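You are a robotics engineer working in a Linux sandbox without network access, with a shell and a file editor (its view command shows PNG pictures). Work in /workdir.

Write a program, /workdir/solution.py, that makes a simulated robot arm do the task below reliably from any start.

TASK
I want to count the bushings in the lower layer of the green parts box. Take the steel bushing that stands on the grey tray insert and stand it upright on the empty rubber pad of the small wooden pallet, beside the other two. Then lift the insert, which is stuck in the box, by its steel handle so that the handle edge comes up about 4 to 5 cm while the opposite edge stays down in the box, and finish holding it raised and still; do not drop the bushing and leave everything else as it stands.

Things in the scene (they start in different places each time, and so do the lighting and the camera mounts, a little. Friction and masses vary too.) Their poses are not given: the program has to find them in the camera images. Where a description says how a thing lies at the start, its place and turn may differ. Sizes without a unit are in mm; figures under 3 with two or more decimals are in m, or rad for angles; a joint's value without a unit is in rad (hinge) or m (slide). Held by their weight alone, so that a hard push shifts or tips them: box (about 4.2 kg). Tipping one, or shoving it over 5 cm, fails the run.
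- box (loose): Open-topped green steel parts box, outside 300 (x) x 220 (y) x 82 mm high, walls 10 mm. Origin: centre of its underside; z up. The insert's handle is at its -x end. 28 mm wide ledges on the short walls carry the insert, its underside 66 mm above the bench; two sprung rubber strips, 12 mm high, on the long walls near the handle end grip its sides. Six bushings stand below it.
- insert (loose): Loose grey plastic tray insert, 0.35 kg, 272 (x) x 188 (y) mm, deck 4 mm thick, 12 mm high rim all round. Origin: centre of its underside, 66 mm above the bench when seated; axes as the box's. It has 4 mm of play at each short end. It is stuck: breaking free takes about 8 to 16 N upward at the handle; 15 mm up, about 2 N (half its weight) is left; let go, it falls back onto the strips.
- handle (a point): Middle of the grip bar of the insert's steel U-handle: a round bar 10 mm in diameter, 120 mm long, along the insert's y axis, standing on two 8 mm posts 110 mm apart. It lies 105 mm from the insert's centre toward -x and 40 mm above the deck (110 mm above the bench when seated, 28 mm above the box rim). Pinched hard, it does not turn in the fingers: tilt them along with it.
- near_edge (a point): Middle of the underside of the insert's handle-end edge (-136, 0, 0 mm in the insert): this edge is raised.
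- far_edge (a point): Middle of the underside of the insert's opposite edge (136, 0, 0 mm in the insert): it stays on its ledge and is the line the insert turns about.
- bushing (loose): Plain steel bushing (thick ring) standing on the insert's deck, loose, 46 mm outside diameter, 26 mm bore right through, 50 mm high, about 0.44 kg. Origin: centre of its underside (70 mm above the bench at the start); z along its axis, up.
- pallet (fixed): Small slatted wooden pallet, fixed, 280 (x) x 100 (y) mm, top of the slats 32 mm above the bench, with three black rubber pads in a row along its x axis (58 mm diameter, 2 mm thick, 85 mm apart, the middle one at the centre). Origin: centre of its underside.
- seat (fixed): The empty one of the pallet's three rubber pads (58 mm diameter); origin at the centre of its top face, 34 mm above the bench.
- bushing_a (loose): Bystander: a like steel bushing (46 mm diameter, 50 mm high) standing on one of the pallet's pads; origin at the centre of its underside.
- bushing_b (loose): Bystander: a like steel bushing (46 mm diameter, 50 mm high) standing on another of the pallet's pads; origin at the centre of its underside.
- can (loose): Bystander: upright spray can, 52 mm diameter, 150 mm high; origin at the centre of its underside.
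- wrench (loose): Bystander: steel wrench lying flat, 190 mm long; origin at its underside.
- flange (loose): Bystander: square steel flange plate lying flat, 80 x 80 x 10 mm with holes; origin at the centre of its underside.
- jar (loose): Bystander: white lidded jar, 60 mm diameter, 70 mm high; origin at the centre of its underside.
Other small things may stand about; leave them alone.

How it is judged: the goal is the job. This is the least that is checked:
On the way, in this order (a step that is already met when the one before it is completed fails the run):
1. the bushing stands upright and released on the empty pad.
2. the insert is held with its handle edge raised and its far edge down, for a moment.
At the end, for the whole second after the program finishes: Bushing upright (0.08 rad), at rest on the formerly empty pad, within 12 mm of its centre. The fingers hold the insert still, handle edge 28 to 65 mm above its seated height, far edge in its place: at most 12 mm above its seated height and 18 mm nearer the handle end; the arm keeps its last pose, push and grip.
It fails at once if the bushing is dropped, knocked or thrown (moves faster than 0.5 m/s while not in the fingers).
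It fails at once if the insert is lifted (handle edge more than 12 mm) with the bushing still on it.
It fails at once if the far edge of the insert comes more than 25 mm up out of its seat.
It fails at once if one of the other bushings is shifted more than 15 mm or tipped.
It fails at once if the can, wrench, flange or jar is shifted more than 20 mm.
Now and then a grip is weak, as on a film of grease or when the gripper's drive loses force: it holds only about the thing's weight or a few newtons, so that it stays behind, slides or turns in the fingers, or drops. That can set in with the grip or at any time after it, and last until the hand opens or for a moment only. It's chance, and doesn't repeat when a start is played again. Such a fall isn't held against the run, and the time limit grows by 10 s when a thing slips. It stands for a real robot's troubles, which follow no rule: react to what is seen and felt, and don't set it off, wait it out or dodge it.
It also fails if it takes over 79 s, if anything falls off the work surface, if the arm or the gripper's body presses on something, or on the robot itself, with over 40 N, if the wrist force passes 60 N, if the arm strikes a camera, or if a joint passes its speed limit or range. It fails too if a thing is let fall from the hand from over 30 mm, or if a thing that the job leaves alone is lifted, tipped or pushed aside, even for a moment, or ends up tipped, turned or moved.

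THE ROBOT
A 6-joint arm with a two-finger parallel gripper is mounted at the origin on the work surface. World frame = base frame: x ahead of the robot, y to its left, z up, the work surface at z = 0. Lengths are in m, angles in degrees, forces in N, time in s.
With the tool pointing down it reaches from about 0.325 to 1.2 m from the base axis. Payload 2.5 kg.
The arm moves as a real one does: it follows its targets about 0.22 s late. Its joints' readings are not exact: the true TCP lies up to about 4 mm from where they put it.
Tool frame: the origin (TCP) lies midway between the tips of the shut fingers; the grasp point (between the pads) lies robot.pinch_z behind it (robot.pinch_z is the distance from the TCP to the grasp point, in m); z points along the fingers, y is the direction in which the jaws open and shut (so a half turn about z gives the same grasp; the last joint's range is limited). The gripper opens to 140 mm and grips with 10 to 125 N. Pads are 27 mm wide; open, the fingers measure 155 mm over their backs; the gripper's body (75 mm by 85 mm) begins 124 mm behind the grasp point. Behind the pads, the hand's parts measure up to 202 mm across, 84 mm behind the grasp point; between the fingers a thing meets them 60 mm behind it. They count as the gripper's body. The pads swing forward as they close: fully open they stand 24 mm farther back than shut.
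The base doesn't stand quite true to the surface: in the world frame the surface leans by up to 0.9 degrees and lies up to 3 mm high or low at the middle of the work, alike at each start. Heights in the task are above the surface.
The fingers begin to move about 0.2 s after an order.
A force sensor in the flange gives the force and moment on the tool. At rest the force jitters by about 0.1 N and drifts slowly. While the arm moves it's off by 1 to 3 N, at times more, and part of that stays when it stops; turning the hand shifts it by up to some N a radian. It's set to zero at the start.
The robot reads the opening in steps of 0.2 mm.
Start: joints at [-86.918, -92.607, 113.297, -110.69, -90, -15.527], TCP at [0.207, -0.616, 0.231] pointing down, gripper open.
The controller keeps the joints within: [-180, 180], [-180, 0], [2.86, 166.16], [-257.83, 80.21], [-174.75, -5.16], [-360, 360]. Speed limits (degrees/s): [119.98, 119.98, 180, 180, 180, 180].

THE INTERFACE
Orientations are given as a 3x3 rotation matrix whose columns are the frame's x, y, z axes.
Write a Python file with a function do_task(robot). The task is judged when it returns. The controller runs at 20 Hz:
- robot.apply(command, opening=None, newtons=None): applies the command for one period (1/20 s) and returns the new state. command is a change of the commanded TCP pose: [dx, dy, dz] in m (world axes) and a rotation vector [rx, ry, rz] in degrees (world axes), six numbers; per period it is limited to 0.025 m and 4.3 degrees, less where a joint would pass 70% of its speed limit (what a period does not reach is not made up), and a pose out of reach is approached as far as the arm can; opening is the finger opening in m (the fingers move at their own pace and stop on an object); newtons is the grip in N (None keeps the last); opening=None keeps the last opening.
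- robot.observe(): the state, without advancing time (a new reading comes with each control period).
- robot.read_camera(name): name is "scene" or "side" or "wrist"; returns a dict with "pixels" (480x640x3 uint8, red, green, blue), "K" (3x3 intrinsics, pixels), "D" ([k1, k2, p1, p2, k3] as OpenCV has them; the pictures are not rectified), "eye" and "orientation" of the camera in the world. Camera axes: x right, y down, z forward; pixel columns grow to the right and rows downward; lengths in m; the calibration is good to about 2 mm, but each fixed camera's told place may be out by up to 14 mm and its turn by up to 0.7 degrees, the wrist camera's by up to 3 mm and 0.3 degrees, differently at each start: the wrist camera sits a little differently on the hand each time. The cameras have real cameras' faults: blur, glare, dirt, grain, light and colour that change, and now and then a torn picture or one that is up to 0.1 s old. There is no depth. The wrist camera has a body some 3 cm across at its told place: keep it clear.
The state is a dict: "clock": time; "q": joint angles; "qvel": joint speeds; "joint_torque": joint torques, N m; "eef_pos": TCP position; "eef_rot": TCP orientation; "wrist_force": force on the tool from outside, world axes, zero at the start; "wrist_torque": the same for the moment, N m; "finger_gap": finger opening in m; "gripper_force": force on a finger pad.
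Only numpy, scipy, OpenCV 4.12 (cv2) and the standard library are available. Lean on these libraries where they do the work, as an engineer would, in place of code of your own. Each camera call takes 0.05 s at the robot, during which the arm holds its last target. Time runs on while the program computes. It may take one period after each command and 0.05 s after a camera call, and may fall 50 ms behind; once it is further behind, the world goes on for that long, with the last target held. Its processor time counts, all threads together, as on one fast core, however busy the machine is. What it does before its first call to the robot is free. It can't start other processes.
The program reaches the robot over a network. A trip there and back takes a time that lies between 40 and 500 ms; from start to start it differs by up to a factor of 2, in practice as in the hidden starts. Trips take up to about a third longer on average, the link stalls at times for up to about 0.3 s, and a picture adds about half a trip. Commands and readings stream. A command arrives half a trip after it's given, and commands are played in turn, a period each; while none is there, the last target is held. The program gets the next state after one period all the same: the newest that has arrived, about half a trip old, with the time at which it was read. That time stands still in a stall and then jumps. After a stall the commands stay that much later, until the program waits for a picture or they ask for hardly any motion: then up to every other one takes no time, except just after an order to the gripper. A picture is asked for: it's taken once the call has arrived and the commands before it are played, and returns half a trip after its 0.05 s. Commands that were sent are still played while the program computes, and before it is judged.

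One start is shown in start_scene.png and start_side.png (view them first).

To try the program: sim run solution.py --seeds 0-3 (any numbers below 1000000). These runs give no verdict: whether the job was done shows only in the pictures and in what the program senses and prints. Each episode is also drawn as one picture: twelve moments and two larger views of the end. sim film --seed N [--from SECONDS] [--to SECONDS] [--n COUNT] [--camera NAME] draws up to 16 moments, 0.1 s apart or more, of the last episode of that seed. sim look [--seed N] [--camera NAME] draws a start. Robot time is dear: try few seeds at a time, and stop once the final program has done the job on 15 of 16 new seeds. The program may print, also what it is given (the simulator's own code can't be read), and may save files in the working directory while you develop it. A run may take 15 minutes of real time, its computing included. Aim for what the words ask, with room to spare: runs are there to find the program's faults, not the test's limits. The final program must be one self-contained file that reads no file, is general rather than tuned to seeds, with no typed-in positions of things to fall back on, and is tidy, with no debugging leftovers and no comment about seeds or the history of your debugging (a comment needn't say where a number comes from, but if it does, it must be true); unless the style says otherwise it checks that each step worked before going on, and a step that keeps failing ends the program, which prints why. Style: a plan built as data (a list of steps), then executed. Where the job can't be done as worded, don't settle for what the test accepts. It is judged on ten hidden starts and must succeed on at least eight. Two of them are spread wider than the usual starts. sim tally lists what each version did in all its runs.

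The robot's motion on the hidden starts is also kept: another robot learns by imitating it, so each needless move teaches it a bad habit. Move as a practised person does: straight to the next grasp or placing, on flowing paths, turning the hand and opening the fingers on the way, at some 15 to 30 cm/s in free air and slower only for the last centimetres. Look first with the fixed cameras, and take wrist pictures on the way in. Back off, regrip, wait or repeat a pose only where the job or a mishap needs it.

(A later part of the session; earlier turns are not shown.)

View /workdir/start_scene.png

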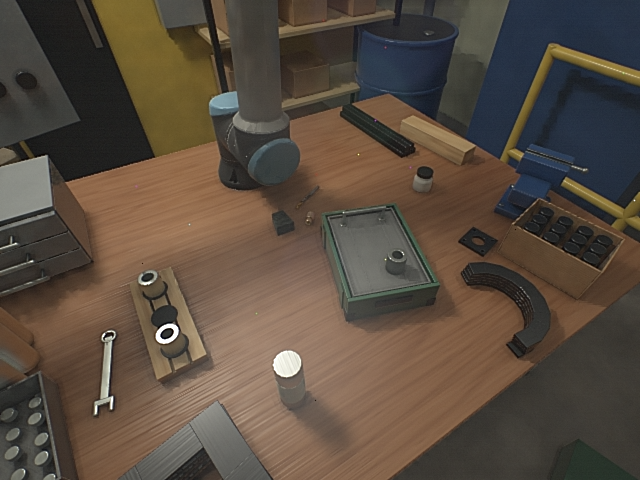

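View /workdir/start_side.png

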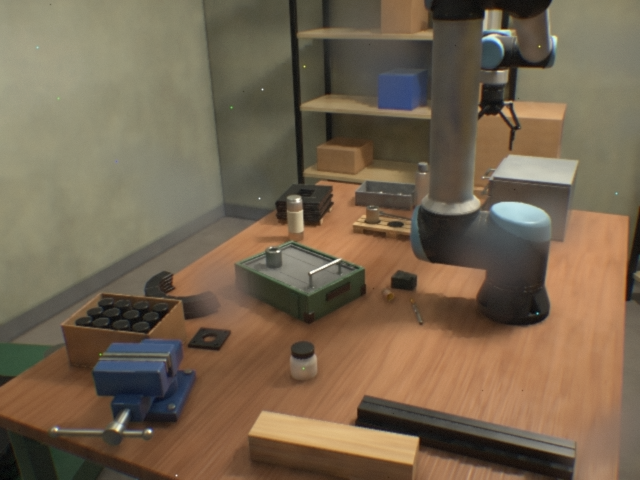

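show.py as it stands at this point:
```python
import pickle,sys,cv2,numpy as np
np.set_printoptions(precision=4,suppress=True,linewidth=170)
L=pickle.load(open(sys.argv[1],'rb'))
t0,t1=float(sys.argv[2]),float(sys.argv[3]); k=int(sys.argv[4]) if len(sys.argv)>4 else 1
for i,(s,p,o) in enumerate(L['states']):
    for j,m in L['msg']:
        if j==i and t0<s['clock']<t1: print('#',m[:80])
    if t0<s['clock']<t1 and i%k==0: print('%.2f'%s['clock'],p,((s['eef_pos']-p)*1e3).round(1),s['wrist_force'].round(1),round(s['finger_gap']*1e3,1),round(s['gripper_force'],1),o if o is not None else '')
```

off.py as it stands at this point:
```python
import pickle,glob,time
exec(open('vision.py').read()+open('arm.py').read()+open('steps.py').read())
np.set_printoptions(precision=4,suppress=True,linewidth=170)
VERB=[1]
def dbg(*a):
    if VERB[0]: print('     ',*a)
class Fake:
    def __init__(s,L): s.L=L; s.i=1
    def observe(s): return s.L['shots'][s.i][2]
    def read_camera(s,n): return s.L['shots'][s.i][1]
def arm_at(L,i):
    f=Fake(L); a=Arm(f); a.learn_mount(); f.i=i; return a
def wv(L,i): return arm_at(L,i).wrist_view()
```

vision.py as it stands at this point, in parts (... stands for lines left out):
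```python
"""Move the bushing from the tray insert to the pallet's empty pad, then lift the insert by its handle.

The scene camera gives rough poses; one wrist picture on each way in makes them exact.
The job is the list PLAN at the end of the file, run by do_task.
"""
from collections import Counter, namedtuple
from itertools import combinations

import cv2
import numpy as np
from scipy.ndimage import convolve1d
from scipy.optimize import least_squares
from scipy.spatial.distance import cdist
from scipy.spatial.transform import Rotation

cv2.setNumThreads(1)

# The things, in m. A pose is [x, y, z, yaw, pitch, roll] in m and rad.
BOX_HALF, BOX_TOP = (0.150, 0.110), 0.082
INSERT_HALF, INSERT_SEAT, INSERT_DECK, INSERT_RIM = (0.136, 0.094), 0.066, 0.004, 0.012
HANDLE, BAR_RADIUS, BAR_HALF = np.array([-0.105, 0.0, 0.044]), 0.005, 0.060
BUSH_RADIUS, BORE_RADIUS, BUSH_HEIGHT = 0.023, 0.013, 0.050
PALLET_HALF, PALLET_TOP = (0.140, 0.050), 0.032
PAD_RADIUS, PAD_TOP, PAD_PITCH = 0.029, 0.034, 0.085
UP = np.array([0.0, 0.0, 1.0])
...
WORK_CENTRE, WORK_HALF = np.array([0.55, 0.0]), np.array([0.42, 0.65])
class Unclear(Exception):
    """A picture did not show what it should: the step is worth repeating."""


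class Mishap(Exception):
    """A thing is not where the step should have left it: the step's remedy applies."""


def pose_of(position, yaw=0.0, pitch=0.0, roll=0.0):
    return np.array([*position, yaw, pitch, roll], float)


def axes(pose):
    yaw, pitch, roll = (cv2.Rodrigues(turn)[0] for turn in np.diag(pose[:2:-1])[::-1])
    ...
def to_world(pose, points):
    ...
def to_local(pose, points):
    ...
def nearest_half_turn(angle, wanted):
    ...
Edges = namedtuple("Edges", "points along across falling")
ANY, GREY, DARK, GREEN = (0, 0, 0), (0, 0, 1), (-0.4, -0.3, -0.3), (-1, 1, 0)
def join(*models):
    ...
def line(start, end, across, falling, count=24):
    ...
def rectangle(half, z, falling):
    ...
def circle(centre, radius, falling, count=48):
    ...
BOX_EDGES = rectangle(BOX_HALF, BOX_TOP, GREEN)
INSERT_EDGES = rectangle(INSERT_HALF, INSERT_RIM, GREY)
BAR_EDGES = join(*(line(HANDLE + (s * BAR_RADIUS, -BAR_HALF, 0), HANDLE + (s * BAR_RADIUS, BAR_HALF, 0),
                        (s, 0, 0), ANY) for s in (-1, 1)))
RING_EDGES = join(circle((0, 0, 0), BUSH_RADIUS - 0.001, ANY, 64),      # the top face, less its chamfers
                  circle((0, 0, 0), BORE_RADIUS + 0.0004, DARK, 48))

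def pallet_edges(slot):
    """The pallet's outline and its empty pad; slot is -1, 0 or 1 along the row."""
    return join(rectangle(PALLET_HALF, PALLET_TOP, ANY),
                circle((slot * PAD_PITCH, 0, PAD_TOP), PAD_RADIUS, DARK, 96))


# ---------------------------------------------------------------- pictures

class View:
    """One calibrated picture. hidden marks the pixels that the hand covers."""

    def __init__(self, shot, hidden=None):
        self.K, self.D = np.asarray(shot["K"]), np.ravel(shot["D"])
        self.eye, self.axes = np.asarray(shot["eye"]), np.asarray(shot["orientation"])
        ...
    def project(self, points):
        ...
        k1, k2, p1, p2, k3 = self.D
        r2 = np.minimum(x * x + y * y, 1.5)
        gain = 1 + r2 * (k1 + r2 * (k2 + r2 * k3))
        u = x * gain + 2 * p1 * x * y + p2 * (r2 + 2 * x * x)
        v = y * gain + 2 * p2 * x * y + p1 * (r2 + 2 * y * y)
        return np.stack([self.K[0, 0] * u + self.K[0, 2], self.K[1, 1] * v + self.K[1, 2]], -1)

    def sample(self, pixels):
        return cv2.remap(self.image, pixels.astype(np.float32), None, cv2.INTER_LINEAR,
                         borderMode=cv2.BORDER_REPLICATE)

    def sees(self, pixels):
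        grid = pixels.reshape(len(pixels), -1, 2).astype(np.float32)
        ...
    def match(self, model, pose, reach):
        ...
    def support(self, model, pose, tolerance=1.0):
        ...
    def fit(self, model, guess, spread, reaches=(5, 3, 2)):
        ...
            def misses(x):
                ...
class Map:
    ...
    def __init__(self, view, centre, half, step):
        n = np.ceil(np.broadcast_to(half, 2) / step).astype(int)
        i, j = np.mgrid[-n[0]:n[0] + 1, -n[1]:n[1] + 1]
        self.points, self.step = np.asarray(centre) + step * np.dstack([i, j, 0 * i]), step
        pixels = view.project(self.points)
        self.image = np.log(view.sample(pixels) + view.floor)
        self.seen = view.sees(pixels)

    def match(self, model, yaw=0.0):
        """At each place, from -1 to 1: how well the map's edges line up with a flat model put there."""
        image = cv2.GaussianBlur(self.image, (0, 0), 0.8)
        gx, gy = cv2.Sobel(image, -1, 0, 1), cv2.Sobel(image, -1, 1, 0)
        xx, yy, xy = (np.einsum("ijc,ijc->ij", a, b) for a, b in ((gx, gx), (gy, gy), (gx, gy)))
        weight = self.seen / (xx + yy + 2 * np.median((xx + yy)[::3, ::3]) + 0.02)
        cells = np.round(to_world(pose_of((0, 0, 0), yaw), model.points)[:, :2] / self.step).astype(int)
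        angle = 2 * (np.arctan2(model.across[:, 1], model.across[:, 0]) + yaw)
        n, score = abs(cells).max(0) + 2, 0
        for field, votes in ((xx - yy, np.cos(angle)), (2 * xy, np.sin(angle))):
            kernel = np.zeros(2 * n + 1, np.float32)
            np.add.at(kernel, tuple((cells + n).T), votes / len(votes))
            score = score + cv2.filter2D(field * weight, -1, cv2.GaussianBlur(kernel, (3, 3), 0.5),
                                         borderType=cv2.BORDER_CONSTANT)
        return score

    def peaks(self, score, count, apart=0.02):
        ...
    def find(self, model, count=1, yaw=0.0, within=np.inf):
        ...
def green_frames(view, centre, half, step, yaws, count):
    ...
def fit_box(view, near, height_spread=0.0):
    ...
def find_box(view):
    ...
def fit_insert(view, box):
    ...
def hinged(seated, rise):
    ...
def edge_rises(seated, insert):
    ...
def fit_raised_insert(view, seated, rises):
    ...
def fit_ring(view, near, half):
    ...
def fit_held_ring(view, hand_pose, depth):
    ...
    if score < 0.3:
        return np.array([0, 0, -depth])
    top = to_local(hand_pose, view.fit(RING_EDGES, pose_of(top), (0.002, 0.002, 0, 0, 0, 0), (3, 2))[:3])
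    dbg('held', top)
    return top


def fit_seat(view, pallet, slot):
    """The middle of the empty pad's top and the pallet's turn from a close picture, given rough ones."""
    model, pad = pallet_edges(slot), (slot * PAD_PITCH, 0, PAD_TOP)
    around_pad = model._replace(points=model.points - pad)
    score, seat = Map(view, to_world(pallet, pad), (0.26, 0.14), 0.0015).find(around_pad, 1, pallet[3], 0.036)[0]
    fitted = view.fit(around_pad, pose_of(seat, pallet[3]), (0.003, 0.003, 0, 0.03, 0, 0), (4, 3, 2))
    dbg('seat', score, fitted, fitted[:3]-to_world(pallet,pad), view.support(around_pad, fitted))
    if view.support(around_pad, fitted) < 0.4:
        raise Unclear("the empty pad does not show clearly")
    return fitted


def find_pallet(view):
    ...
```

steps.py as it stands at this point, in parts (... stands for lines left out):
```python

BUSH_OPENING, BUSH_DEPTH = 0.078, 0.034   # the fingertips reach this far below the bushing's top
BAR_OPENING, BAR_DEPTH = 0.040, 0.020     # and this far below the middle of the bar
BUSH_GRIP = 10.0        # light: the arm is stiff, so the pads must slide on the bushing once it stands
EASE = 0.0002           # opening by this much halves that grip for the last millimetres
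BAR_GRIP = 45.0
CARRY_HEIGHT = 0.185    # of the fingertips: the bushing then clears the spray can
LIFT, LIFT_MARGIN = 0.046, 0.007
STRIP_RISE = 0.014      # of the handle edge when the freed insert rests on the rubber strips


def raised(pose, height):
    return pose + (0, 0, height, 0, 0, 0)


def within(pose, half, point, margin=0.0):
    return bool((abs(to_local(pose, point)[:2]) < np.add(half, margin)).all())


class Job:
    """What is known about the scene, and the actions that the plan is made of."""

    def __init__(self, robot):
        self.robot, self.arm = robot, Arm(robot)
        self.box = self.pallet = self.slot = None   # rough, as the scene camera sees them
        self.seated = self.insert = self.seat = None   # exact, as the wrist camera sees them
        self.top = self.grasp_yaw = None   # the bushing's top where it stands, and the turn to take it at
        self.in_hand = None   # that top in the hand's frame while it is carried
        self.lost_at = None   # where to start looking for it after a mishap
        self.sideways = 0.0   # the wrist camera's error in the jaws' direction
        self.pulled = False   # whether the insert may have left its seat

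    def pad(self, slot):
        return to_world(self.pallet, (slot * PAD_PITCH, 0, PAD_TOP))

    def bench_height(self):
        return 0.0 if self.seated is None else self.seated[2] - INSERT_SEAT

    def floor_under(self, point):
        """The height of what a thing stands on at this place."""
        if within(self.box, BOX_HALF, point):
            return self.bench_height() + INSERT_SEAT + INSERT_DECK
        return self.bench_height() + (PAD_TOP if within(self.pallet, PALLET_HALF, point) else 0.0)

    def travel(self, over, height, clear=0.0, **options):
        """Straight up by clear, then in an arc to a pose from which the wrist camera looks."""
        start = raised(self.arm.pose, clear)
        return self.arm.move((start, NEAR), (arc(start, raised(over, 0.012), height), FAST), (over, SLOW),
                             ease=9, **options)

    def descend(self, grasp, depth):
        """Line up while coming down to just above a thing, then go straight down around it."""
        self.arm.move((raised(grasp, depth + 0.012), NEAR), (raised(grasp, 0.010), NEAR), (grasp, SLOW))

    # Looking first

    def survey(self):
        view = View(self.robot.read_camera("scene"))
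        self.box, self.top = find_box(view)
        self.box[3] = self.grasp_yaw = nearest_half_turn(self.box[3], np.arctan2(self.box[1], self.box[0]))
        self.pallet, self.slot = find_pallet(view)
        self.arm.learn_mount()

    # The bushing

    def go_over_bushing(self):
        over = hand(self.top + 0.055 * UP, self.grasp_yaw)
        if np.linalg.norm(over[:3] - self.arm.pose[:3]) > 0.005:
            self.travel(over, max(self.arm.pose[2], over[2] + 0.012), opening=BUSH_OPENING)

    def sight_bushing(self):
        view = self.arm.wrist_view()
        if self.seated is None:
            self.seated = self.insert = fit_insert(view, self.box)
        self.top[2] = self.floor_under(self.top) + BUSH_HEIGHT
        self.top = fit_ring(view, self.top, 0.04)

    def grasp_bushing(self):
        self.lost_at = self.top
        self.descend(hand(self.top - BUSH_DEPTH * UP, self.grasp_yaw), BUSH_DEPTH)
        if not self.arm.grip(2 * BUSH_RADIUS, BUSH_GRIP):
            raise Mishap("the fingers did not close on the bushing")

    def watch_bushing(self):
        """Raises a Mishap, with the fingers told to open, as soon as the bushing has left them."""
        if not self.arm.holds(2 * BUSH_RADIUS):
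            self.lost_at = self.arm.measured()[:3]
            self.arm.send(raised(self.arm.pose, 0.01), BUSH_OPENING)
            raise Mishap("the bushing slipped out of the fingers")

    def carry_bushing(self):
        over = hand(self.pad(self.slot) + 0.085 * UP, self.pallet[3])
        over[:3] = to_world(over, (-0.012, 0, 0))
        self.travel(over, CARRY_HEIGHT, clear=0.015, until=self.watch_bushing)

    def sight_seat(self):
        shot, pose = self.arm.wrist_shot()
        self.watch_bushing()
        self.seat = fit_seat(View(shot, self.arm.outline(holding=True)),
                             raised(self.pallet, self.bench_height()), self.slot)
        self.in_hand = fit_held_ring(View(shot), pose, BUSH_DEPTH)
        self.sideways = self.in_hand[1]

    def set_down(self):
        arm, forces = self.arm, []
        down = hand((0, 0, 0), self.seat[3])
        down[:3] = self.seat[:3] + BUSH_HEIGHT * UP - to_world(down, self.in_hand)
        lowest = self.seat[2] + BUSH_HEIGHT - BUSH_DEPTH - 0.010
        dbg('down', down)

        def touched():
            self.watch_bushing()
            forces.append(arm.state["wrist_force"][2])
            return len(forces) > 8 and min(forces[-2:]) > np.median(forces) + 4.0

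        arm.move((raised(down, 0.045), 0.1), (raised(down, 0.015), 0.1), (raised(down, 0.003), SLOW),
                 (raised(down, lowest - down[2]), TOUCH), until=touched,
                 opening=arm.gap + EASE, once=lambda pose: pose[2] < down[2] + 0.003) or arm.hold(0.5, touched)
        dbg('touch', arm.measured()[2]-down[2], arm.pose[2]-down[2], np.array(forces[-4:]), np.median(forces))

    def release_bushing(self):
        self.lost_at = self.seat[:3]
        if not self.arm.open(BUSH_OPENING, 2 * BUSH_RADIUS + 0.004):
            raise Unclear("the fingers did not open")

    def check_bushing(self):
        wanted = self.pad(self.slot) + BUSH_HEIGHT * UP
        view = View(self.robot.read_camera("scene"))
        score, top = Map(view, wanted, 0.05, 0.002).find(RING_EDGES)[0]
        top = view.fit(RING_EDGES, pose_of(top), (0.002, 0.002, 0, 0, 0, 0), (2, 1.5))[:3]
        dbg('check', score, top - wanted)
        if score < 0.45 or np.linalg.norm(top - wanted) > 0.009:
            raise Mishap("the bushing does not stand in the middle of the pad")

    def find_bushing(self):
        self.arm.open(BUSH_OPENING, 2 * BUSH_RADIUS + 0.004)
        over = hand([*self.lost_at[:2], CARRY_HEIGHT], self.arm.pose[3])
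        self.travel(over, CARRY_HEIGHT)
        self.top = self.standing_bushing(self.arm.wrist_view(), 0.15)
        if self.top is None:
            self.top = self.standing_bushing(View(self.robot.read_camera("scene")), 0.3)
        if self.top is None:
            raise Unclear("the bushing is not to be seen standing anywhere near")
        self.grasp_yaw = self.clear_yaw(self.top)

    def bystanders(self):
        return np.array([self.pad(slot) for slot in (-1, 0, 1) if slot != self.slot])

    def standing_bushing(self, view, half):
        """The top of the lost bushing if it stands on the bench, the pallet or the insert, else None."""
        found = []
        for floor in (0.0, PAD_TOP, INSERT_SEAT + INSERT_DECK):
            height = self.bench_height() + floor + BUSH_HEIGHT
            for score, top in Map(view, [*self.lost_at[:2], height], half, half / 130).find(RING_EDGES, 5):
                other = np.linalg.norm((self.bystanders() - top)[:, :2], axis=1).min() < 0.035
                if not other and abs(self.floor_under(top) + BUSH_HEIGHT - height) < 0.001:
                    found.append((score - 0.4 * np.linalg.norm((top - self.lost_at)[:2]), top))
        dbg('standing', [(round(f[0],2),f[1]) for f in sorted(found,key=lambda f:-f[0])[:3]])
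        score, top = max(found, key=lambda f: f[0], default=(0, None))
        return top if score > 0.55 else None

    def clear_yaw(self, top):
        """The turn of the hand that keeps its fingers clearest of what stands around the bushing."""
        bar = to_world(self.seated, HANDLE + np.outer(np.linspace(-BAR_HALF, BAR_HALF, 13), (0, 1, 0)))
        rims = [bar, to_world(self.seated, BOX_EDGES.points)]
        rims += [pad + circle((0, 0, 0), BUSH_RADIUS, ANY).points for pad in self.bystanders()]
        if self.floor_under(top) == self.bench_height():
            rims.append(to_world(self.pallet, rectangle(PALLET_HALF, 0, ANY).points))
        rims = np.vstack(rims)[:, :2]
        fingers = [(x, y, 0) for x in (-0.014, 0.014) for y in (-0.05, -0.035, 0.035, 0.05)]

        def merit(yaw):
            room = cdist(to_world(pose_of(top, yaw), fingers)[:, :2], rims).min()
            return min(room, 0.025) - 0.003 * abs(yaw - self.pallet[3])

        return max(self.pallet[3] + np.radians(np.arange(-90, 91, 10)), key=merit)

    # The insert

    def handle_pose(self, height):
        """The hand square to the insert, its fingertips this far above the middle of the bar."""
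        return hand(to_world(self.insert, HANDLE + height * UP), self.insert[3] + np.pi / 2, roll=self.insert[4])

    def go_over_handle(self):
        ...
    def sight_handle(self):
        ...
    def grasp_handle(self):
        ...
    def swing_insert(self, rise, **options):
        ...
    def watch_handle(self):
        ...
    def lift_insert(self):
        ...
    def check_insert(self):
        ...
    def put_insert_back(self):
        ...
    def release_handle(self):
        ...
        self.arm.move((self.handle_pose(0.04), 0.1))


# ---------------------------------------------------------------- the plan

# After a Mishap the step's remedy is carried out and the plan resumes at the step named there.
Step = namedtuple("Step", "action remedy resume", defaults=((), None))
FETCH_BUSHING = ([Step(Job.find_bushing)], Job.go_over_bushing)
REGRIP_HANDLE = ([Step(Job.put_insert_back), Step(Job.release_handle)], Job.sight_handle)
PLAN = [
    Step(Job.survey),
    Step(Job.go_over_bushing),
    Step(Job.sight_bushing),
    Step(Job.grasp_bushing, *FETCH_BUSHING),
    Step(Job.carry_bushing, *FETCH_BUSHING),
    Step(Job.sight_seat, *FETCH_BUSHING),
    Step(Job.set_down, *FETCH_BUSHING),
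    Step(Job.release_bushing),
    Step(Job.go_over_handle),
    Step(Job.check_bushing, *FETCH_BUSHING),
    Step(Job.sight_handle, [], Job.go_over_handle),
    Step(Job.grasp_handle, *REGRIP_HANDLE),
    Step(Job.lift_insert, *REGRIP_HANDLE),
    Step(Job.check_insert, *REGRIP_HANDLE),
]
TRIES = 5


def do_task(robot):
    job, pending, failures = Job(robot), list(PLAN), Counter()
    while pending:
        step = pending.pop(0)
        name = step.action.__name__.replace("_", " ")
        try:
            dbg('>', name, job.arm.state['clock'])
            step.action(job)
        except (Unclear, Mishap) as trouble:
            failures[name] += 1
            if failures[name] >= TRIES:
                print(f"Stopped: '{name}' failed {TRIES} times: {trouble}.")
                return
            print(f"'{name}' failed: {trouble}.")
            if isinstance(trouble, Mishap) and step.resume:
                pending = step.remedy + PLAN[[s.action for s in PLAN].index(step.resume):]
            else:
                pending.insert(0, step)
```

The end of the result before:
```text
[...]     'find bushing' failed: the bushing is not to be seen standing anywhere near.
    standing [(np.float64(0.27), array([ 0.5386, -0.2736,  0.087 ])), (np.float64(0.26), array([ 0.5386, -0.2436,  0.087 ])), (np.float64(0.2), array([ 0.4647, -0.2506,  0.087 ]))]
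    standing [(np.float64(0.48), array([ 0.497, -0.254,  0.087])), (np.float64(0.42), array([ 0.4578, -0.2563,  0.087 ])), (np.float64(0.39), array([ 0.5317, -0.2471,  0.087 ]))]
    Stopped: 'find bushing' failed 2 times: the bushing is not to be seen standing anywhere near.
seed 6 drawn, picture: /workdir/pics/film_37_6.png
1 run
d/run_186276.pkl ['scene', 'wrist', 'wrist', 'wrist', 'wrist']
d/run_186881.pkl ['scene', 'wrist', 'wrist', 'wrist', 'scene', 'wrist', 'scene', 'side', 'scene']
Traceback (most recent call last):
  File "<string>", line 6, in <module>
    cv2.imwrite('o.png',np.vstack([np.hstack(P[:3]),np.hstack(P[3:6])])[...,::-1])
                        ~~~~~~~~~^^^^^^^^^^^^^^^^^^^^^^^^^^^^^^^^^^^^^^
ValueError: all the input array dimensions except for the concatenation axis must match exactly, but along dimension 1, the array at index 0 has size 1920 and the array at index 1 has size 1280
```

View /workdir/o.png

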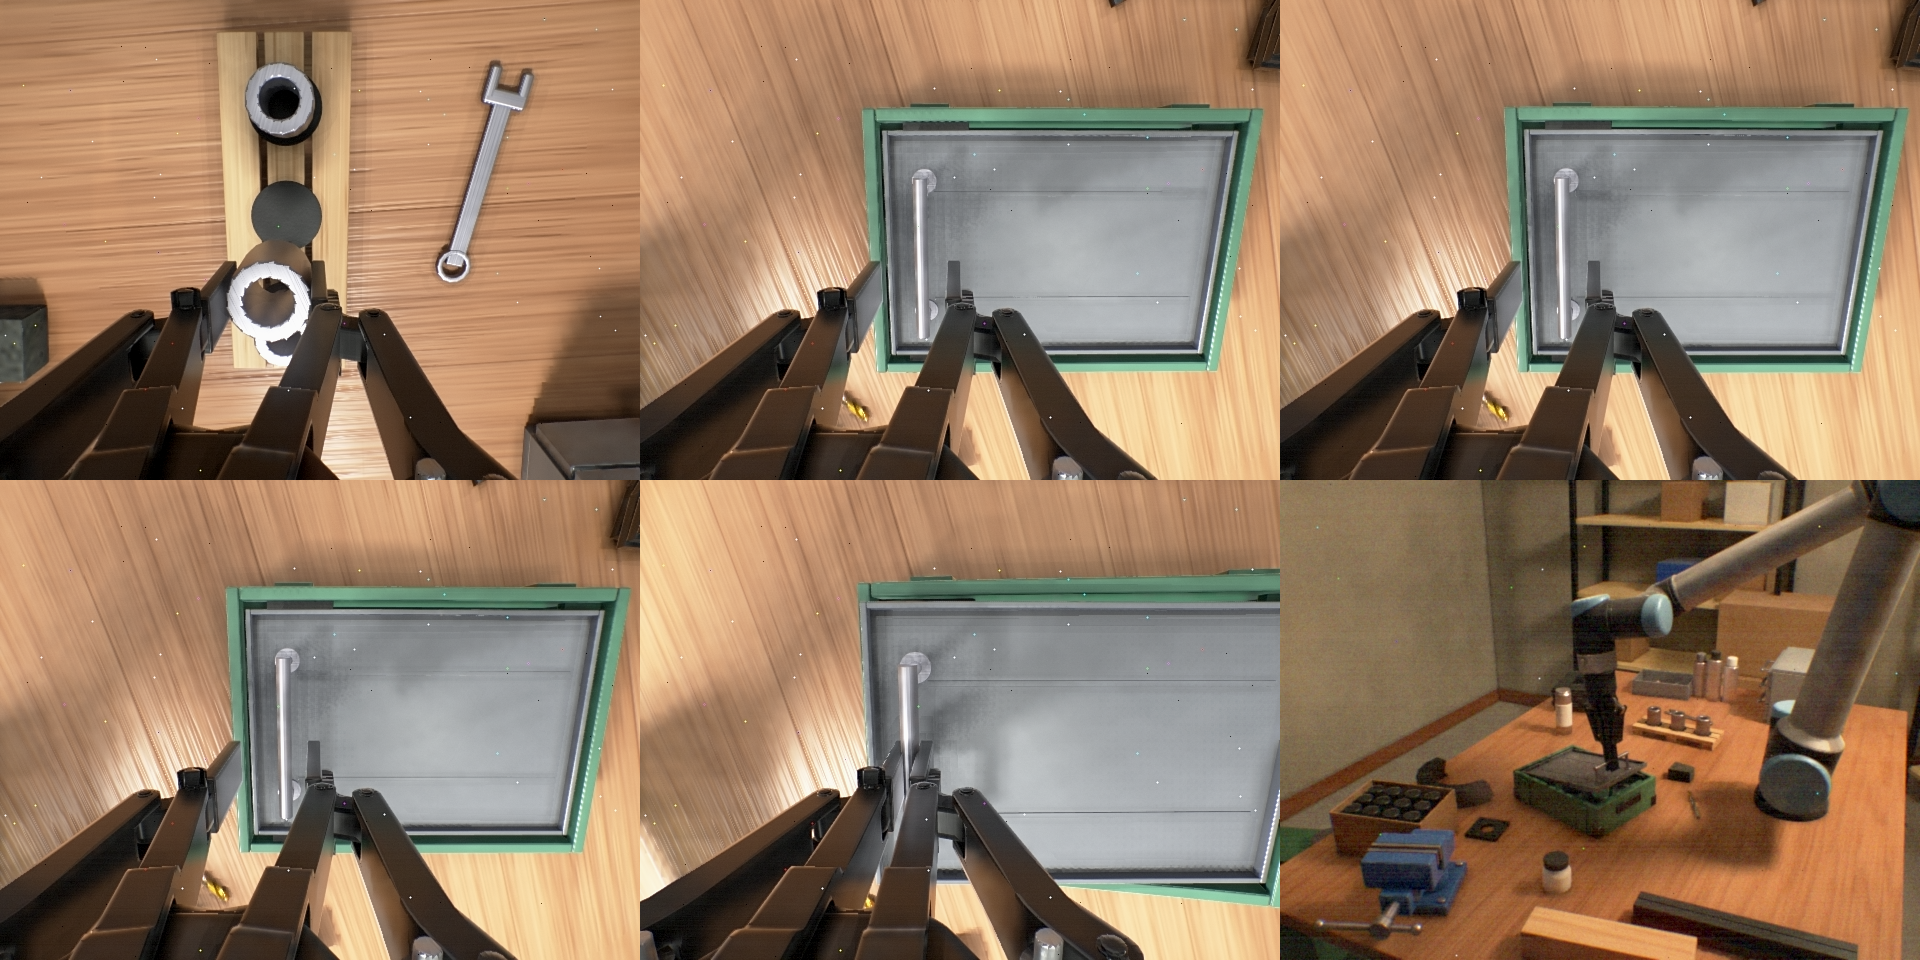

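```bash
cd /workdir; python3 -c "
import pickle,cv2,numpy as np
A=pickle.load(open('d/run_186276.pkl','rb'))['shots'];B=pickle.load(open('d/run_186881.pkl','rb'))['shots']
P=[b[1]['pixels'] for b in A[3:5]+B[3:5]]
cv2.imwrite('o.png',np.vstack([np.hstack(P[:2]),np.hstack(P[2:])])[...,::-1])"; python3 show.py d/run_186276.pkl 12.6 14
```

View /workdir/o.png

View /workdir/pics/film_36_6.png

```text
12.63 [ 0.4945 -0.1732  0.0392] [ 0.5  1.4 64.9] [-6.4 -2.7  1.5] 78.0 0.0 
12.70 [ 0.4945 -0.1732  0.0334] [ 0.6  1.2 66.8] [-7.7 -2.1  1.1] 78.0 0.0 
12.74 [ 0.4945 -0.1732  0.0287] [ 0.6  1.  68.2] [-7.7 -2.2  1. ] 78.0 0.0 
12.79 [ 0.4945 -0.1732  0.0251] [ 0.6  0.8 66.8] [-7.9 -2.3  1.2] 78.0 0.0 
12.83 [ 0.4945 -0.1732  0.0225] [ 0.5  0.6 64.7] [-7.8 -1.8  0.4] 78.0 0.0 
12.90 [ 0.4945 -0.1732  0.0209] [ 0.4  0.4 58.1] [-7.4 -1.7  0.4] 78.0 0.0 
12.96 [ 0.4945 -0.1732  0.02  ] [ 0.4  0.2 51.3] [-6.4 -2.5  0.2] 78.0 0.0 
13.00 [ 0.4945 -0.1732  0.0196] [ 0.4  0.1 46.1] [-7.4 -2.7  0.3] 78.0 0.0 
13.05 [ 0.4945 -0.1732  0.0196] [ 0.3 -0.  39.4] [-5.9 -2.5 -0.6] 78.0 0.0 
13.10 [ 0.4945 -0.1732  0.0196] [ 0.3 -0.1 32.8] [-6.9 -2.5  0.6] 78.0 0.0 0.034
13.15 [ 0.4945 -0.1732  0.0196] [ 0.2 -0.1 26.4] [-6.  -1.2 -0.2] 78.0 0.0 
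13.20 [ 0.4945 -0.1732  0.0196] [ 0.2 -0.1 20.6] [-6.7 -1.4 -0.5] 78.0 0.0 
13.23 [ 0.4945 -0.1732  0.0196] [ 0.2 -0.1 17.2] [-6.2 -2.3 -0.1] 78.0 0.0 
13.31 [ 0.4945 -0.1732  0.0196] [ 0.  -0.  10.6] [-6.8 -3.  -0.6] 78.0 0.0
```

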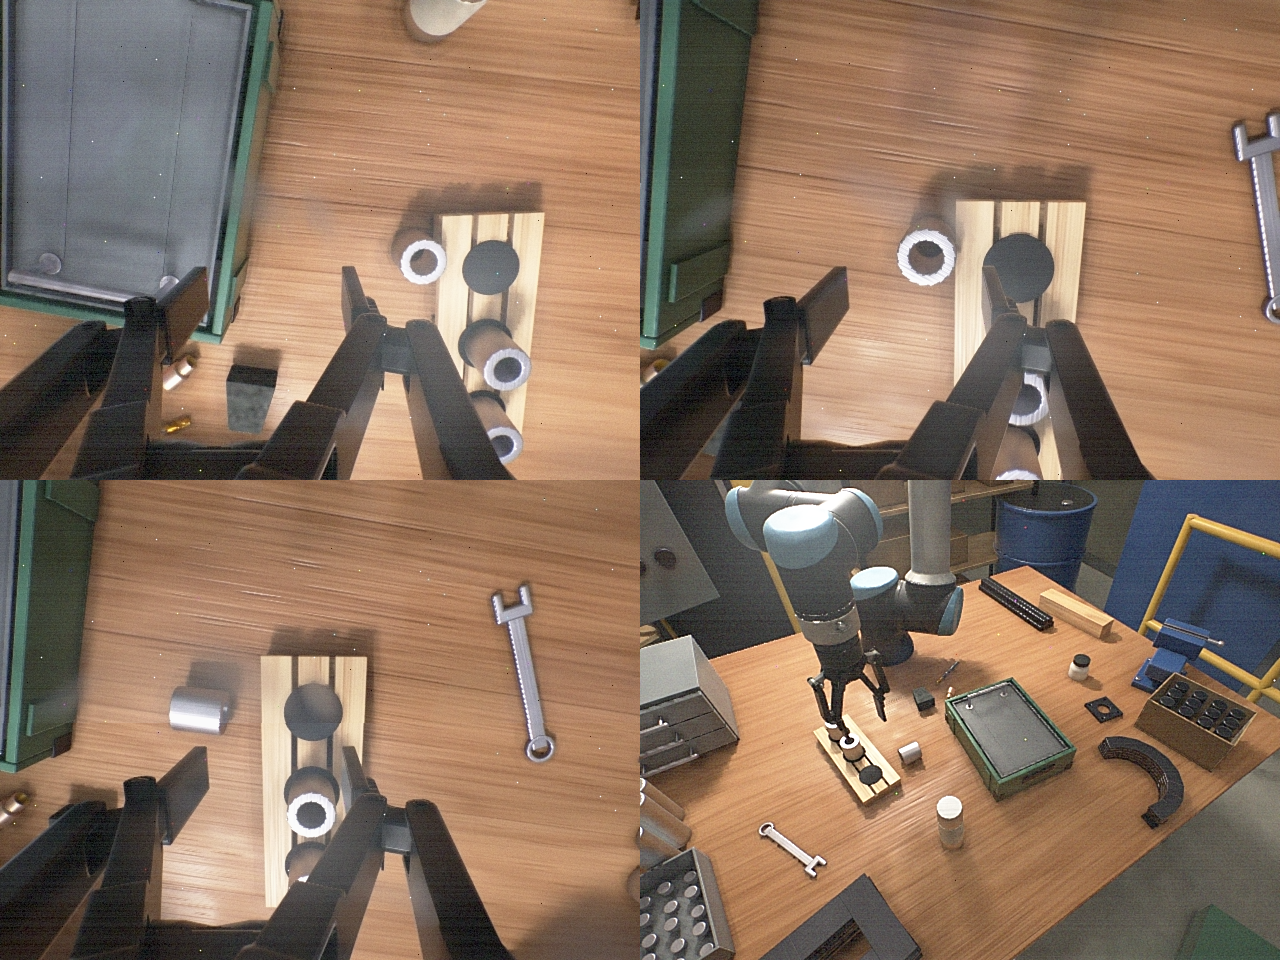

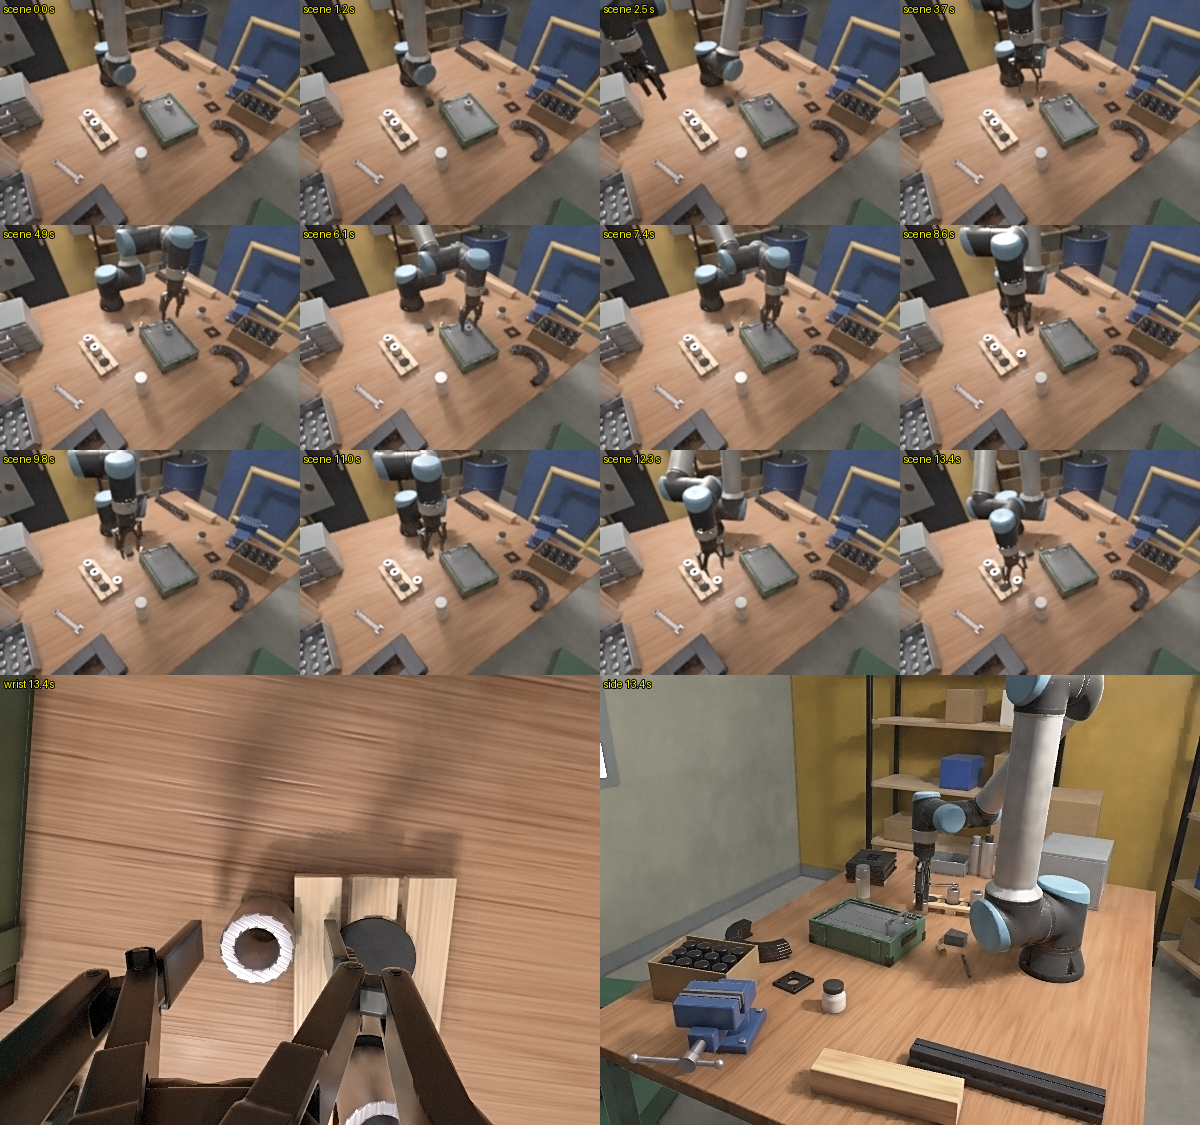

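```bash
cd /workdir; python3 - <<'E'
s=open('vision.py').read()
s=s.replace("from scipy.spatial.distance import cdist\n","")
s=s.replace('''# ---------------------------------------------------------------- pictures
''','''def lying_edges(pose, eye):
    """The outline, seen from the eye, of a bushing that lies along the pose's x axis."""
    facing = np.arctan2(*to_local(pose, eye)[1:])
    angle = facing + np.radians(np.linspace(-86, 86, 24))
    out = np.column_stack([0 * angle, np.sin(angle), np.cos(angle)])
    end = np.array([BUSH_HEIGHT / 2 - 0.0005, 0, 0])
    sides = [line(BUSH_RADIUS * o - end, BUSH_RADIUS * o + end, o, ANY) for o in out[[0, -1]]]
    rims = [Edges(s * end + BUSH_RADIUS * out, np.cross(out, (1, 0, 0)), np.tile((s, 0, 0), (len(out), 1)), 0 * out)
            for s in (-1, 1)]
    return join(*sides, *rims)


# ---------------------------------------------------------------- pictures
''')
s=s.replace('''    def sample(self, pixels):''','''    def at_height(self, points, z):
        """The points at height z that cover the given ones in the picture."""
        rays = points - self.eye
        return self.eye + rays * (z - self.eye[2]) / rays[..., 2:]

    def sample(self, pixels):''')
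s=s.replace('''    def match(self, model, yaw=0.0):
        """At each place, from -1 to 1: how well the map's edges line up with a flat model put there."""
        image = cv2.GaussianBlur(self.image, (0, 0), 0.8)
        gx, gy = cv2.Sobel(image, -1, 0, 1), cv2.Sobel(image, -1, 1, 0)
        xx, yy, xy = (np.einsum("ijc,ijc->ij", a, b) for a, b in ((gx, gx), (gy, gy), (gx, gy)))
''','''    @cached_property
    def gradients(self):
        """The products xx, yy and xy of the map's gradients, summed over the colours."""
        image = cv2.GaussianBlur(self.image, (0, 0), 0.8)
        gx, gy = cv2.Sobel(image, -1, 0, 1), cv2.Sobel(image, -1, 1, 0)
        return [np.einsum("ijc,ijc->ij", a, b) for a, b in ((gx, gx), (gy, gy), (gx, gy))]

    def match(self, model, yaw=0.0):
        """At each place, from -1 to 1: how well the map's edges line up with a flat model put there."""
        xx, yy, xy = self.gradients
''').replace("from itertools","from functools import cached_property\nfrom itertools")
s=s.replace('''def fit_seat(''','''def fit_lying(view, near):
    """The pose of a bushing that lies on its side near the given point, or None."""
    plan, rough = Map(view, near, 0.09, 0.001), []
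    for yaw in np.radians(np.arange(0, 180, 10)):
        pose = pose_of(near, yaw)
        model = lying_edges(pose, view.eye)
        flat = model._replace(points=to_local(pose, view.at_height(to_world(pose, model.points), near[2])))
        score, centre = plan.find(flat, 1, yaw, 0.05)[0]
        rough.append((score, pose_of(centre, yaw)))
    fits = []
    for _, guess in sorted(rough, key=lambda r: -r[0])[:4]:
        model = lying_edges(guess, view.eye)
        pose = view.fit(model, guess, (0.003, 0.003, 0, 0.1, 0, 0), (4, 3, 2))
        fits.append((view.support(model, pose), pose))
    dbg('lying', sorted([round(r[0],2) for r in rough])[-4:], [(round(f[0],2), f[1][[0,1,3]]) for f in fits])
    support, pose = max(fits, key=lambda fit: fit[0])
    return pose if support > 0.62 else None


def newcomers(before, after, hand_position):
    """Places just above the bench where a small thing has appeared between two pictures, the likeliest first."""
    old, new = (Map(view, [*WORK_CENTRE, BUSH_RADIUS], WORK_HALF, 0.003) for view in (before, after))
    gain = np.sqrt(sum(new.gradients[:2])) - np.sqrt(sum(old.gradients[:2]))
    for z in hand_position[2] + np.arange(-0.01, 0.5, 0.04):
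        gain[np.linalg.norm((after.at_height(new.points, z) - hand_position)[..., :2], axis=2) < 0.075] = 0
    score = cv2.GaussianBlur(gain * new.seen, (0, 0), 5)
    score *= np.exp(-np.linalg.norm((new.points - hand_position)[..., :2], axis=2) / 0.3)
    dbg('new', [(round(float(score[c]),3), new.points[c]) for c in new.peaks(score, 4, apart=0.04)])
    return [new.points[cell] for cell in new.peaks(score, 8, apart=0.04)]


def fit_seat(''')
open('vision.py','w').write(s)

s=open('steps.py').read()
s=s.replace('''def within(pose, half, point, margin=0.0):
    return bool((abs(to_local(pose, point)[:2]) < np.add(half, margin)).all())
''','''def outside(pose, half, points):
    """How far points are outside a level rectangle; negative inside it."""
    return (abs(to_local(pose, points)[..., :2]) - half).max(-1)
''')
s=s.replace("if within(self.box, BOX_HALF, point):","if outside(self.box, BOX_HALF, point) < 0:").replace("if within(self.pallet, PALLET_HALF, point) else","if outside(self.pallet, PALLET_HALF, point) < 0 else")
a=s.index('    def find_bushing'); b=s.index('    # The insert\n')
s=s[:a]+'''    # Getting the bushing back after a mishap

    def find_bushing(self):
        """Look down at the likeliest place; if it is not there, let the scene camera suggest the next."""
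        spot, self.lying = self.lost_at, None
        self.searched.append(spot)
        self.travel(hand([*spot[:2], SEARCH_HEIGHT], self.arm.pose[3]), SEARCH_HEIGHT)
        view = self.arm.wrist_view()
        self.locate_pallet(view)
        self.top = self.standing_bushing(view, spot)
        if self.top is None:
            self.lying = fit_lying(view, np.r_[spot[:2], self.floor_under(spot) + BUSH_RADIUS])
        if self.top is None and self.lying is None:
            scene = View(self.robot.read_camera("scene"))
            for place in newcomers(self.first_view, scene, self.arm.pose[:3]):
                on_deck = scene.at_height(place, INSERT_SEAT + INSERT_DECK + BUSH_RADIUS)
                place = on_deck if outside(self.box, INSERT_HALF, on_deck) < 0 else place
                fresh = np.linalg.norm((np.array(self.searched) - place)[:, :2], axis=1).min() > 0.02
                if fresh and np.linalg.norm(place[:2]) > INNER_REACH - 0.03:
                    self.lost_at = place
                    break
            raise Unclear("the bushing is not under the hand")
        self.searched = []

    def locate_pallet(self, view):
        """Put the pallet where a wrist picture shows it, if it does, so that clearances to it are right."""
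        with suppress(Unclear):
            seat = fit_seat(view, raised(self.pallet, self.bench_height()), self.slot)
            self.pallet = pose_of([*to_world(seat, (-self.slot * PAD_PITCH, 0, 0))[:2], 0.0], seat[3])

    def from_bystanders(self, points):
        """How far points are from the axis of the nearer of the two other bushings."""
        return np.min([np.linalg.norm((points - self.pad(slot))[..., :2], axis=-1)
                       for slot in (-1, 0, 1) if slot != self.slot], 0)

    def standing_bushing(self, view, spot):
        """The top of the lost bushing if it stands on the bench, the pallet or the insert, else None."""
        found = []
        for floor in (0.0, PAD_TOP, INSERT_SEAT + INSERT_DECK):
            height = self.bench_height() + floor + BUSH_HEIGHT
            found += [(score, top) for score, top in Map(view, [*spot[:2], height], 0.15, 0.0012).find(RING_EDGES, 5)
                      if self.from_bystanders(top) > 0.035 and abs(self.floor_under(top) + BUSH_HEIGHT - height) < 0.001]
        dbg('standing', [(round(f[0],2),f[1]) for f in sorted(found,key=lambda f:-f[0])[:2]])
        score, top = max(found, key=lambda f: f[0], default=(0, None))
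        return top if score > 0.52 else None

    def room(self, place, yaw):
        """How far the open fingers, put down around this place, stay from the things about them."""
        fingers = to_world(pose_of(place, yaw), [(x, y, 0) for x in (-0.014, 0.014)
                                                 for y in np.outer((-1, 1), (0.03, 0.048)).ravel()])
        gaps = [self.from_bystanders(fingers) - BUSH_RADIUS,
                outside(pose_of(to_world(self.seated, HANDLE), self.seated[3]), (BAR_RADIUS, BAR_HALF), fingers)]
        if self.floor_under(place) < INSERT_SEAT:
            gaps.append(outside(self.seated, BOX_HALF, fingers))
        if self.floor_under(place) < PAD_TOP / 2:
            gaps.append(outside(self.pallet, PALLET_HALF, fingers))
        return np.min(gaps)

    def stand_bushing_up(self):
        """If it lies on its side: take it with the hand leaning, turn it a quarter and stand it on the insert."""
        if self.lying is None:
            return
        arm, centre = self.arm, self.lying[:3]
        self.lost_at = centre
        yaw = max(nearest_half_turn(self.lying[3], np.pi / 2) - np.array([0, np.pi]),
                  key=lambda y: min(self.room(to_world(pose_of(centre, y), (0.025, 0, 0)), y), 0.015) - 1e-4 * abs(y))
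        on_deck = outside(self.seated, BOX_HALF, centre) < 0
        if self.room(centre, yaw) < 0.003 or on_deck and outside(self.seated, INSERT_HALF, centre) > -0.05:
            raise Hopeless("the bushing lies too close to something for the fingers to get around it")

        def holding(point, yaw, pitch):
            return hand(to_world(hand(point, yaw, pitch), (0, 0, 0.01)), yaw, pitch)

        grasp = holding(centre, yaw, PICK_LEAN)
        arm.move((raised(grasp, max(SEARCH_HEIGHT - 0.04 - grasp[2], 0.06)), NEAR), (raised(grasp, 0.015), NEAR),
                 (grasp, SLOW))
        if not arm.grip(2 * BUSH_RADIUS, BUSH_GRIP):
            arm.open(BUSH_OPENING, 2 * BUSH_RADIUS + 0.004)
            raise Mishap("the fingers did not close on the lying bushing")
        self.top = to_world(self.seated, (0.03, 0, INSERT_DECK + BUSH_HEIGHT))
        down = holding(self.top - BUSH_HEIGHT / 2 * UP, np.pi / 2, PICK_LEAN - np.pi / 2)
        arm.move((arc(arm.pose, raised(down, 0.05), CARRY_HEIGHT), FAST), until=self.watch_bushing, ease=9)
        self.touch_down(raised(down, 0.003), down[2] - 0.006)
        self.release_bushing()
        arm.move((raised(arm.pose, 0.06), NEAR))

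    def choose_grasp(self):
        turns = self.pallet[3] + np.radians(np.arange(-90, 91, 10))
        self.grasp_yaw = max(turns, key=lambda y: min(self.room(self.top, y), 0.02) - 0.003 * abs(y - self.pallet[3]))
        if self.room(self.top, self.grasp_yaw) < 0.002:
            raise Hopeless("the bushing stands too close to something for the fingers to get around it")

'''+s[b:]
a=s.index('    def set_down'); b=s.index('    def check_bushing')
s=s[:a]+'''    def set_down(self):
        down = hand((0, 0, 0), self.seat[3])
        down[:3] = self.seat[:3] + BUSH_HEIGHT * UP - to_world(down, self.in_hand)
        self.touch_down(down, lowest=self.seat[2] + BUSH_HEIGHT - BUSH_DEPTH - 0.010)
        self.lost_at = self.seat[:3]

    def touch_down(self, down, lowest):
        """Lower the bushing toward a pose, and slowly on past it, until the wrist feels it stand."""
        arm, forces = self.arm, []

        def touched():
            self.watch_bushing()
            forces.append(arm.state["wrist_force"][2])
            return len(forces) > 8 and min(forces[-2:]) > np.median(forces) + 4.0

        if not arm.move((raised(down, 0.045), 0.1), (raised(down, 0.015), 0.1), (raised(down, 0.003), SLOW),
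                        (raised(down, lowest - down[2]), TOUCH), until=touched,
                        opening=arm.gap + EASE, once=lambda pose: pose[2] < down[2] + 0.003):
            arm.hold(0.4, touched)
        dbg('touch', arm.measured()[2]-down[2], arm.pose[2]-down[2], np.array(forces[-4:]), np.median(forces))

    def release_bushing(self):
        if not self.arm.open(BUSH_OPENING, 2 * BUSH_RADIUS + 0.004):
            raise Unclear("the fingers did not open")

'''+s[b:]
s=s.replace('''            raise Mishap("the fingers did not close on the bushing")''','''            self.arm.open(BUSH_OPENING, 2 * BUSH_RADIUS + 0.004)
            raise Mishap("the fingers did not close on the bushing")''')
s=s.replace('''            self.lost_at = self.arm.measured()[:3]
''','''            place = self.arm.measured()[:3]
            if np.linalg.norm((place - self.lost_at)[:2]) > 0.03:
                self.lost_at = place
''')
s=s.replace('''        if np.linalg.norm(over[:3] - self.arm.pose[:3]) > 0.005:''','''        if (abs(over - self.arm.pose) > (0.015, 0.015, 0.015, 0.2, 0.01, 0.01)).any():''')
s=s.replace("self.grasp_yaw = max(turns, key=lambda y: min(self.room(self.top, y), 0.02) - 0.003 * abs(y - self.pallet[3]))","self.grasp_yaw = max(turns, key=lambda y: min(self.room(self.top, y), 0.02) - 0.003 * abs(y - self.pallet[3]))")
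s=s.replace('''        view = View(self.robot.read_camera("scene"))
        self.box, self.top''','''        view = self.first_view = View(self.robot.read_camera("scene"))
        self.box, self.top''')
s=s.replace('''        self.pallet, self.slot = find_pallet(view)
''','''        self.pallet, self.slot = find_pallet(view)
        self.seat_in_scene = self.pad(self.slot)
''').replace("wanted = self.pad(self.slot) + BUSH_HEIGHT * UP","wanted = self.seat_in_scene + BUSH_HEIGHT * UP")
s=s.replace('''        self.sideways = 0.0 ''','''        self.searched = []    # where it has been looked for in vain
        self.lying = None     # its pose if it was found on its side
        self.first_view = self.seat_in_scene = None   # the scene camera's first picture, and the pad in it
        self.sideways = 0.0 ''')
s=s.replace("LIFT, LIFT_M","SEARCH_HEIGHT = 0.175\nPICK_LEAN = np.radians(25)   # of the hand when it takes a lying bushing\nLIFT, LIFT_M")
s=s.replace("FETCH_BUSHING = ([Step(Job.find_bushing)], Job.go_over_bushing)","FETCH_BUSHING = ([Step(Job.find_bushing), Step(Job.stand_bushing_up), Step(Job.choose_grasp)], Job.go_over_bushing)")
a=s.index('def do_task')
s=s[:a]+'''def do_task(robot):
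    job, pending, failures = Job(robot), list(PLAN), Counter()
    after_mishap = []
    while pending:
        step = pending.pop(0)
        name = step.action.__name__.replace("_", " ")
        try:
            dbg('>', name, job.arm.state['clock'])
            step.action(job)
        except (Unclear, Mishap, Hopeless) as trouble:
            failures[name] += 1
            if isinstance(trouble, Hopeless) or failures[name] >= TRIES:
                print(f"Stopped at '{name}', try {failures[name]}: {trouble}.")
                return
            print(f"'{name}' failed: {trouble}.")
            if isinstance(trouble, Unclear):
                pending.insert(0, step)
                continue
            if step.resume:   # a mishap within a remedy starts that remedy again
                after_mishap = step.remedy + PLAN[[s.action for s in PLAN].index(step.resume):]
            pending = list(after_mishap)
'''
open('steps.py','w').write(s)
s=open('vision.py').read()
s=s.replace('''def pose_of(''','''class Hopeless(Exception):
    """The job cannot safely be gone on with."""


def pose_of(''',1).replace("from functools","from contextlib import suppress\nfrom functools")
open('vision.py','w').write(s)
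E
cat > t5.py <<'E'
from off import *
L=pickle.load(open('d/run_186881.pkl','rb'))
a=View(L['shots'][0][1]); b=View(L['shots'][4][1]); hp=L['shots'][4][2]['eef_pos']
t=time.process_time(); n=newcomers(a,b,hp); print(time.process_time()-t)
v=wv(L,3); t=time.process_time(); print(fit_lying(v,n[0]+(0,0,.003)));print(time.process_time()-t)
for p in ([.45,-.25,.06],[.5,-.35,.026],[.55,-.05,.026],[.55,-.45,.026]): print(fit_lying(v,np.array(p)))
L=pickle.load(open('d/run_186276.pkl','rb'))
v=wv(L,3)
for p in ([.33,-.05,.026],[.31,-.02,.026],[.5,-.17,.026],[.5,.1,.096],[.46,.08,.096]): print(fit_lying(v,np.array(p)))
E
python3 t5.py
```

```text
      new [(0.894, array([ 0.475, -0.153,  0.023])), (0.544, array([ 0.436, -0.27 ,  0.023])), (0.44, array([ 0.337, -0.039,  0.023])), (0.413, array([0.424, 0.012, 0.023]))]
0.3867007290000002
      lying [0.32, 0.36, 0.37, 0.46] [(0.67, array([ 0.474 , -0.1356,  1.5954])), (0.4, array([ 0.4774, -0.1362,  1.4833])), (0.68, array([ 0.4741, -0.1357,  1.6022])), (0.34, array([ 0.5134, -0.1443, -0.0082]))]
[ 0.4741 -0.1357  0.026   1.6022  0.      0.    ]
0.5346339840000001
      lying [0.33, 0.33, 0.35, 0.35] [(0.34, array([ 0.499 , -0.2451,  1.2679])), (0.31, array([ 0.4946, -0.2451,  1.4254])), (0.49, array([ 0.4433, -0.258 ,  1.4362])), (0.62, array([ 0.452 , -0.2558,  0.1336]))]
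None
      lying [0.23, 0.24, 0.25, 0.34] [(0.67, array([ 0.4959, -0.3278,  1.5812])), (0.55, array([ 0.5187, -0.3259,  1.7006])), (0.47, array([ 0.5151, -0.3285,  0.194 ])), (0.4, array([ 0.516 , -0.3292,  0.0082]))]
[ 0.4959 -0.3278  0.026   1.5812  0.      0.    ]
      lying [0.27, 0.3, 0.38, 0.39] [(0.6, array([ 0.5655, -0.043 , -0.0843])), (0.57, array([ 0.5134, -0.0491,  1.5751])), (0.6, array([ 0.5656, -0.0431,  3.0528])), (0.42, array([ 0.5154, -0.0495,  1.5056]))]
None
      lying [0.23, 0.23, 0.26, 0.27] [(0.36, array([ 0.5562, -0.4053,  1.7247])), (0.32, array([ 0.5538, -0.4067,  1.8584])), (0.43, array([ 0.5136, -0.4257,  1.5706])), (0.36, array([ 0.5897, -0.4158,  0.4669]))]
None
      lying [0.37, 0.42, 0.47, 0.52] [(0.58, array([ 0.3547, -0.0175,  1.5093])), (0.6, array([ 0.3547, -0.0175,  1.5125])), (0.48, array([ 0.3451, -0.0147,  1.3279])), (0.33, array([ 0.3636, -0.0174,  2.8829]))]
None
      lying [0.31, 0.34, 0.49, 0.49] [(0.59, array([ 0.348 , -0.0168,  1.4981])), (0.6, array([ 0.3224, -0.0153,  1.5254])), (0.43, array([ 0.348 , -0.0154,  1.3561])), (0.5, array([ 0.3001, -0.0167,  1.6291]))]
None
      lying [0.32, 0.33, 0.34, 0.37] [(0.39, array([ 0.4882, -0.169 ,  1.5444])), (0.38, array([ 0.4889, -0.1694,  1.4734])), (0.46, array([ 0.4943, -0.1685,  1.0671])), (0.42, array([ 0.4971, -0.1678,  0.9175]))]
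None
      lying [0.24, 0.25, 0.26, 0.3] [(0.37, array([0.4793, 0.1202, 2.9923])), (0.23, array([0.4801, 0.1208, 2.8431])), (0.48, array([0.4765, 0.1095, 1.4791])), (0.48, array([0.4764, 0.1095, 1.4658]))]
None
      lying [0.2, 0.23, 0.26, 0.27] [(0.33, array([0.4797, 0.1202, 2.977 ])), (0.79, array([ 0.4431,  0.0381, -0.0915])), (0.29, array([0.4802, 0.1217, 2.916 ])), (0.41, array([0.4765, 0.1107, 1.4727]))]
[ 0.4431  0.0381  0.096  -0.0915  0.      0.    ]
```

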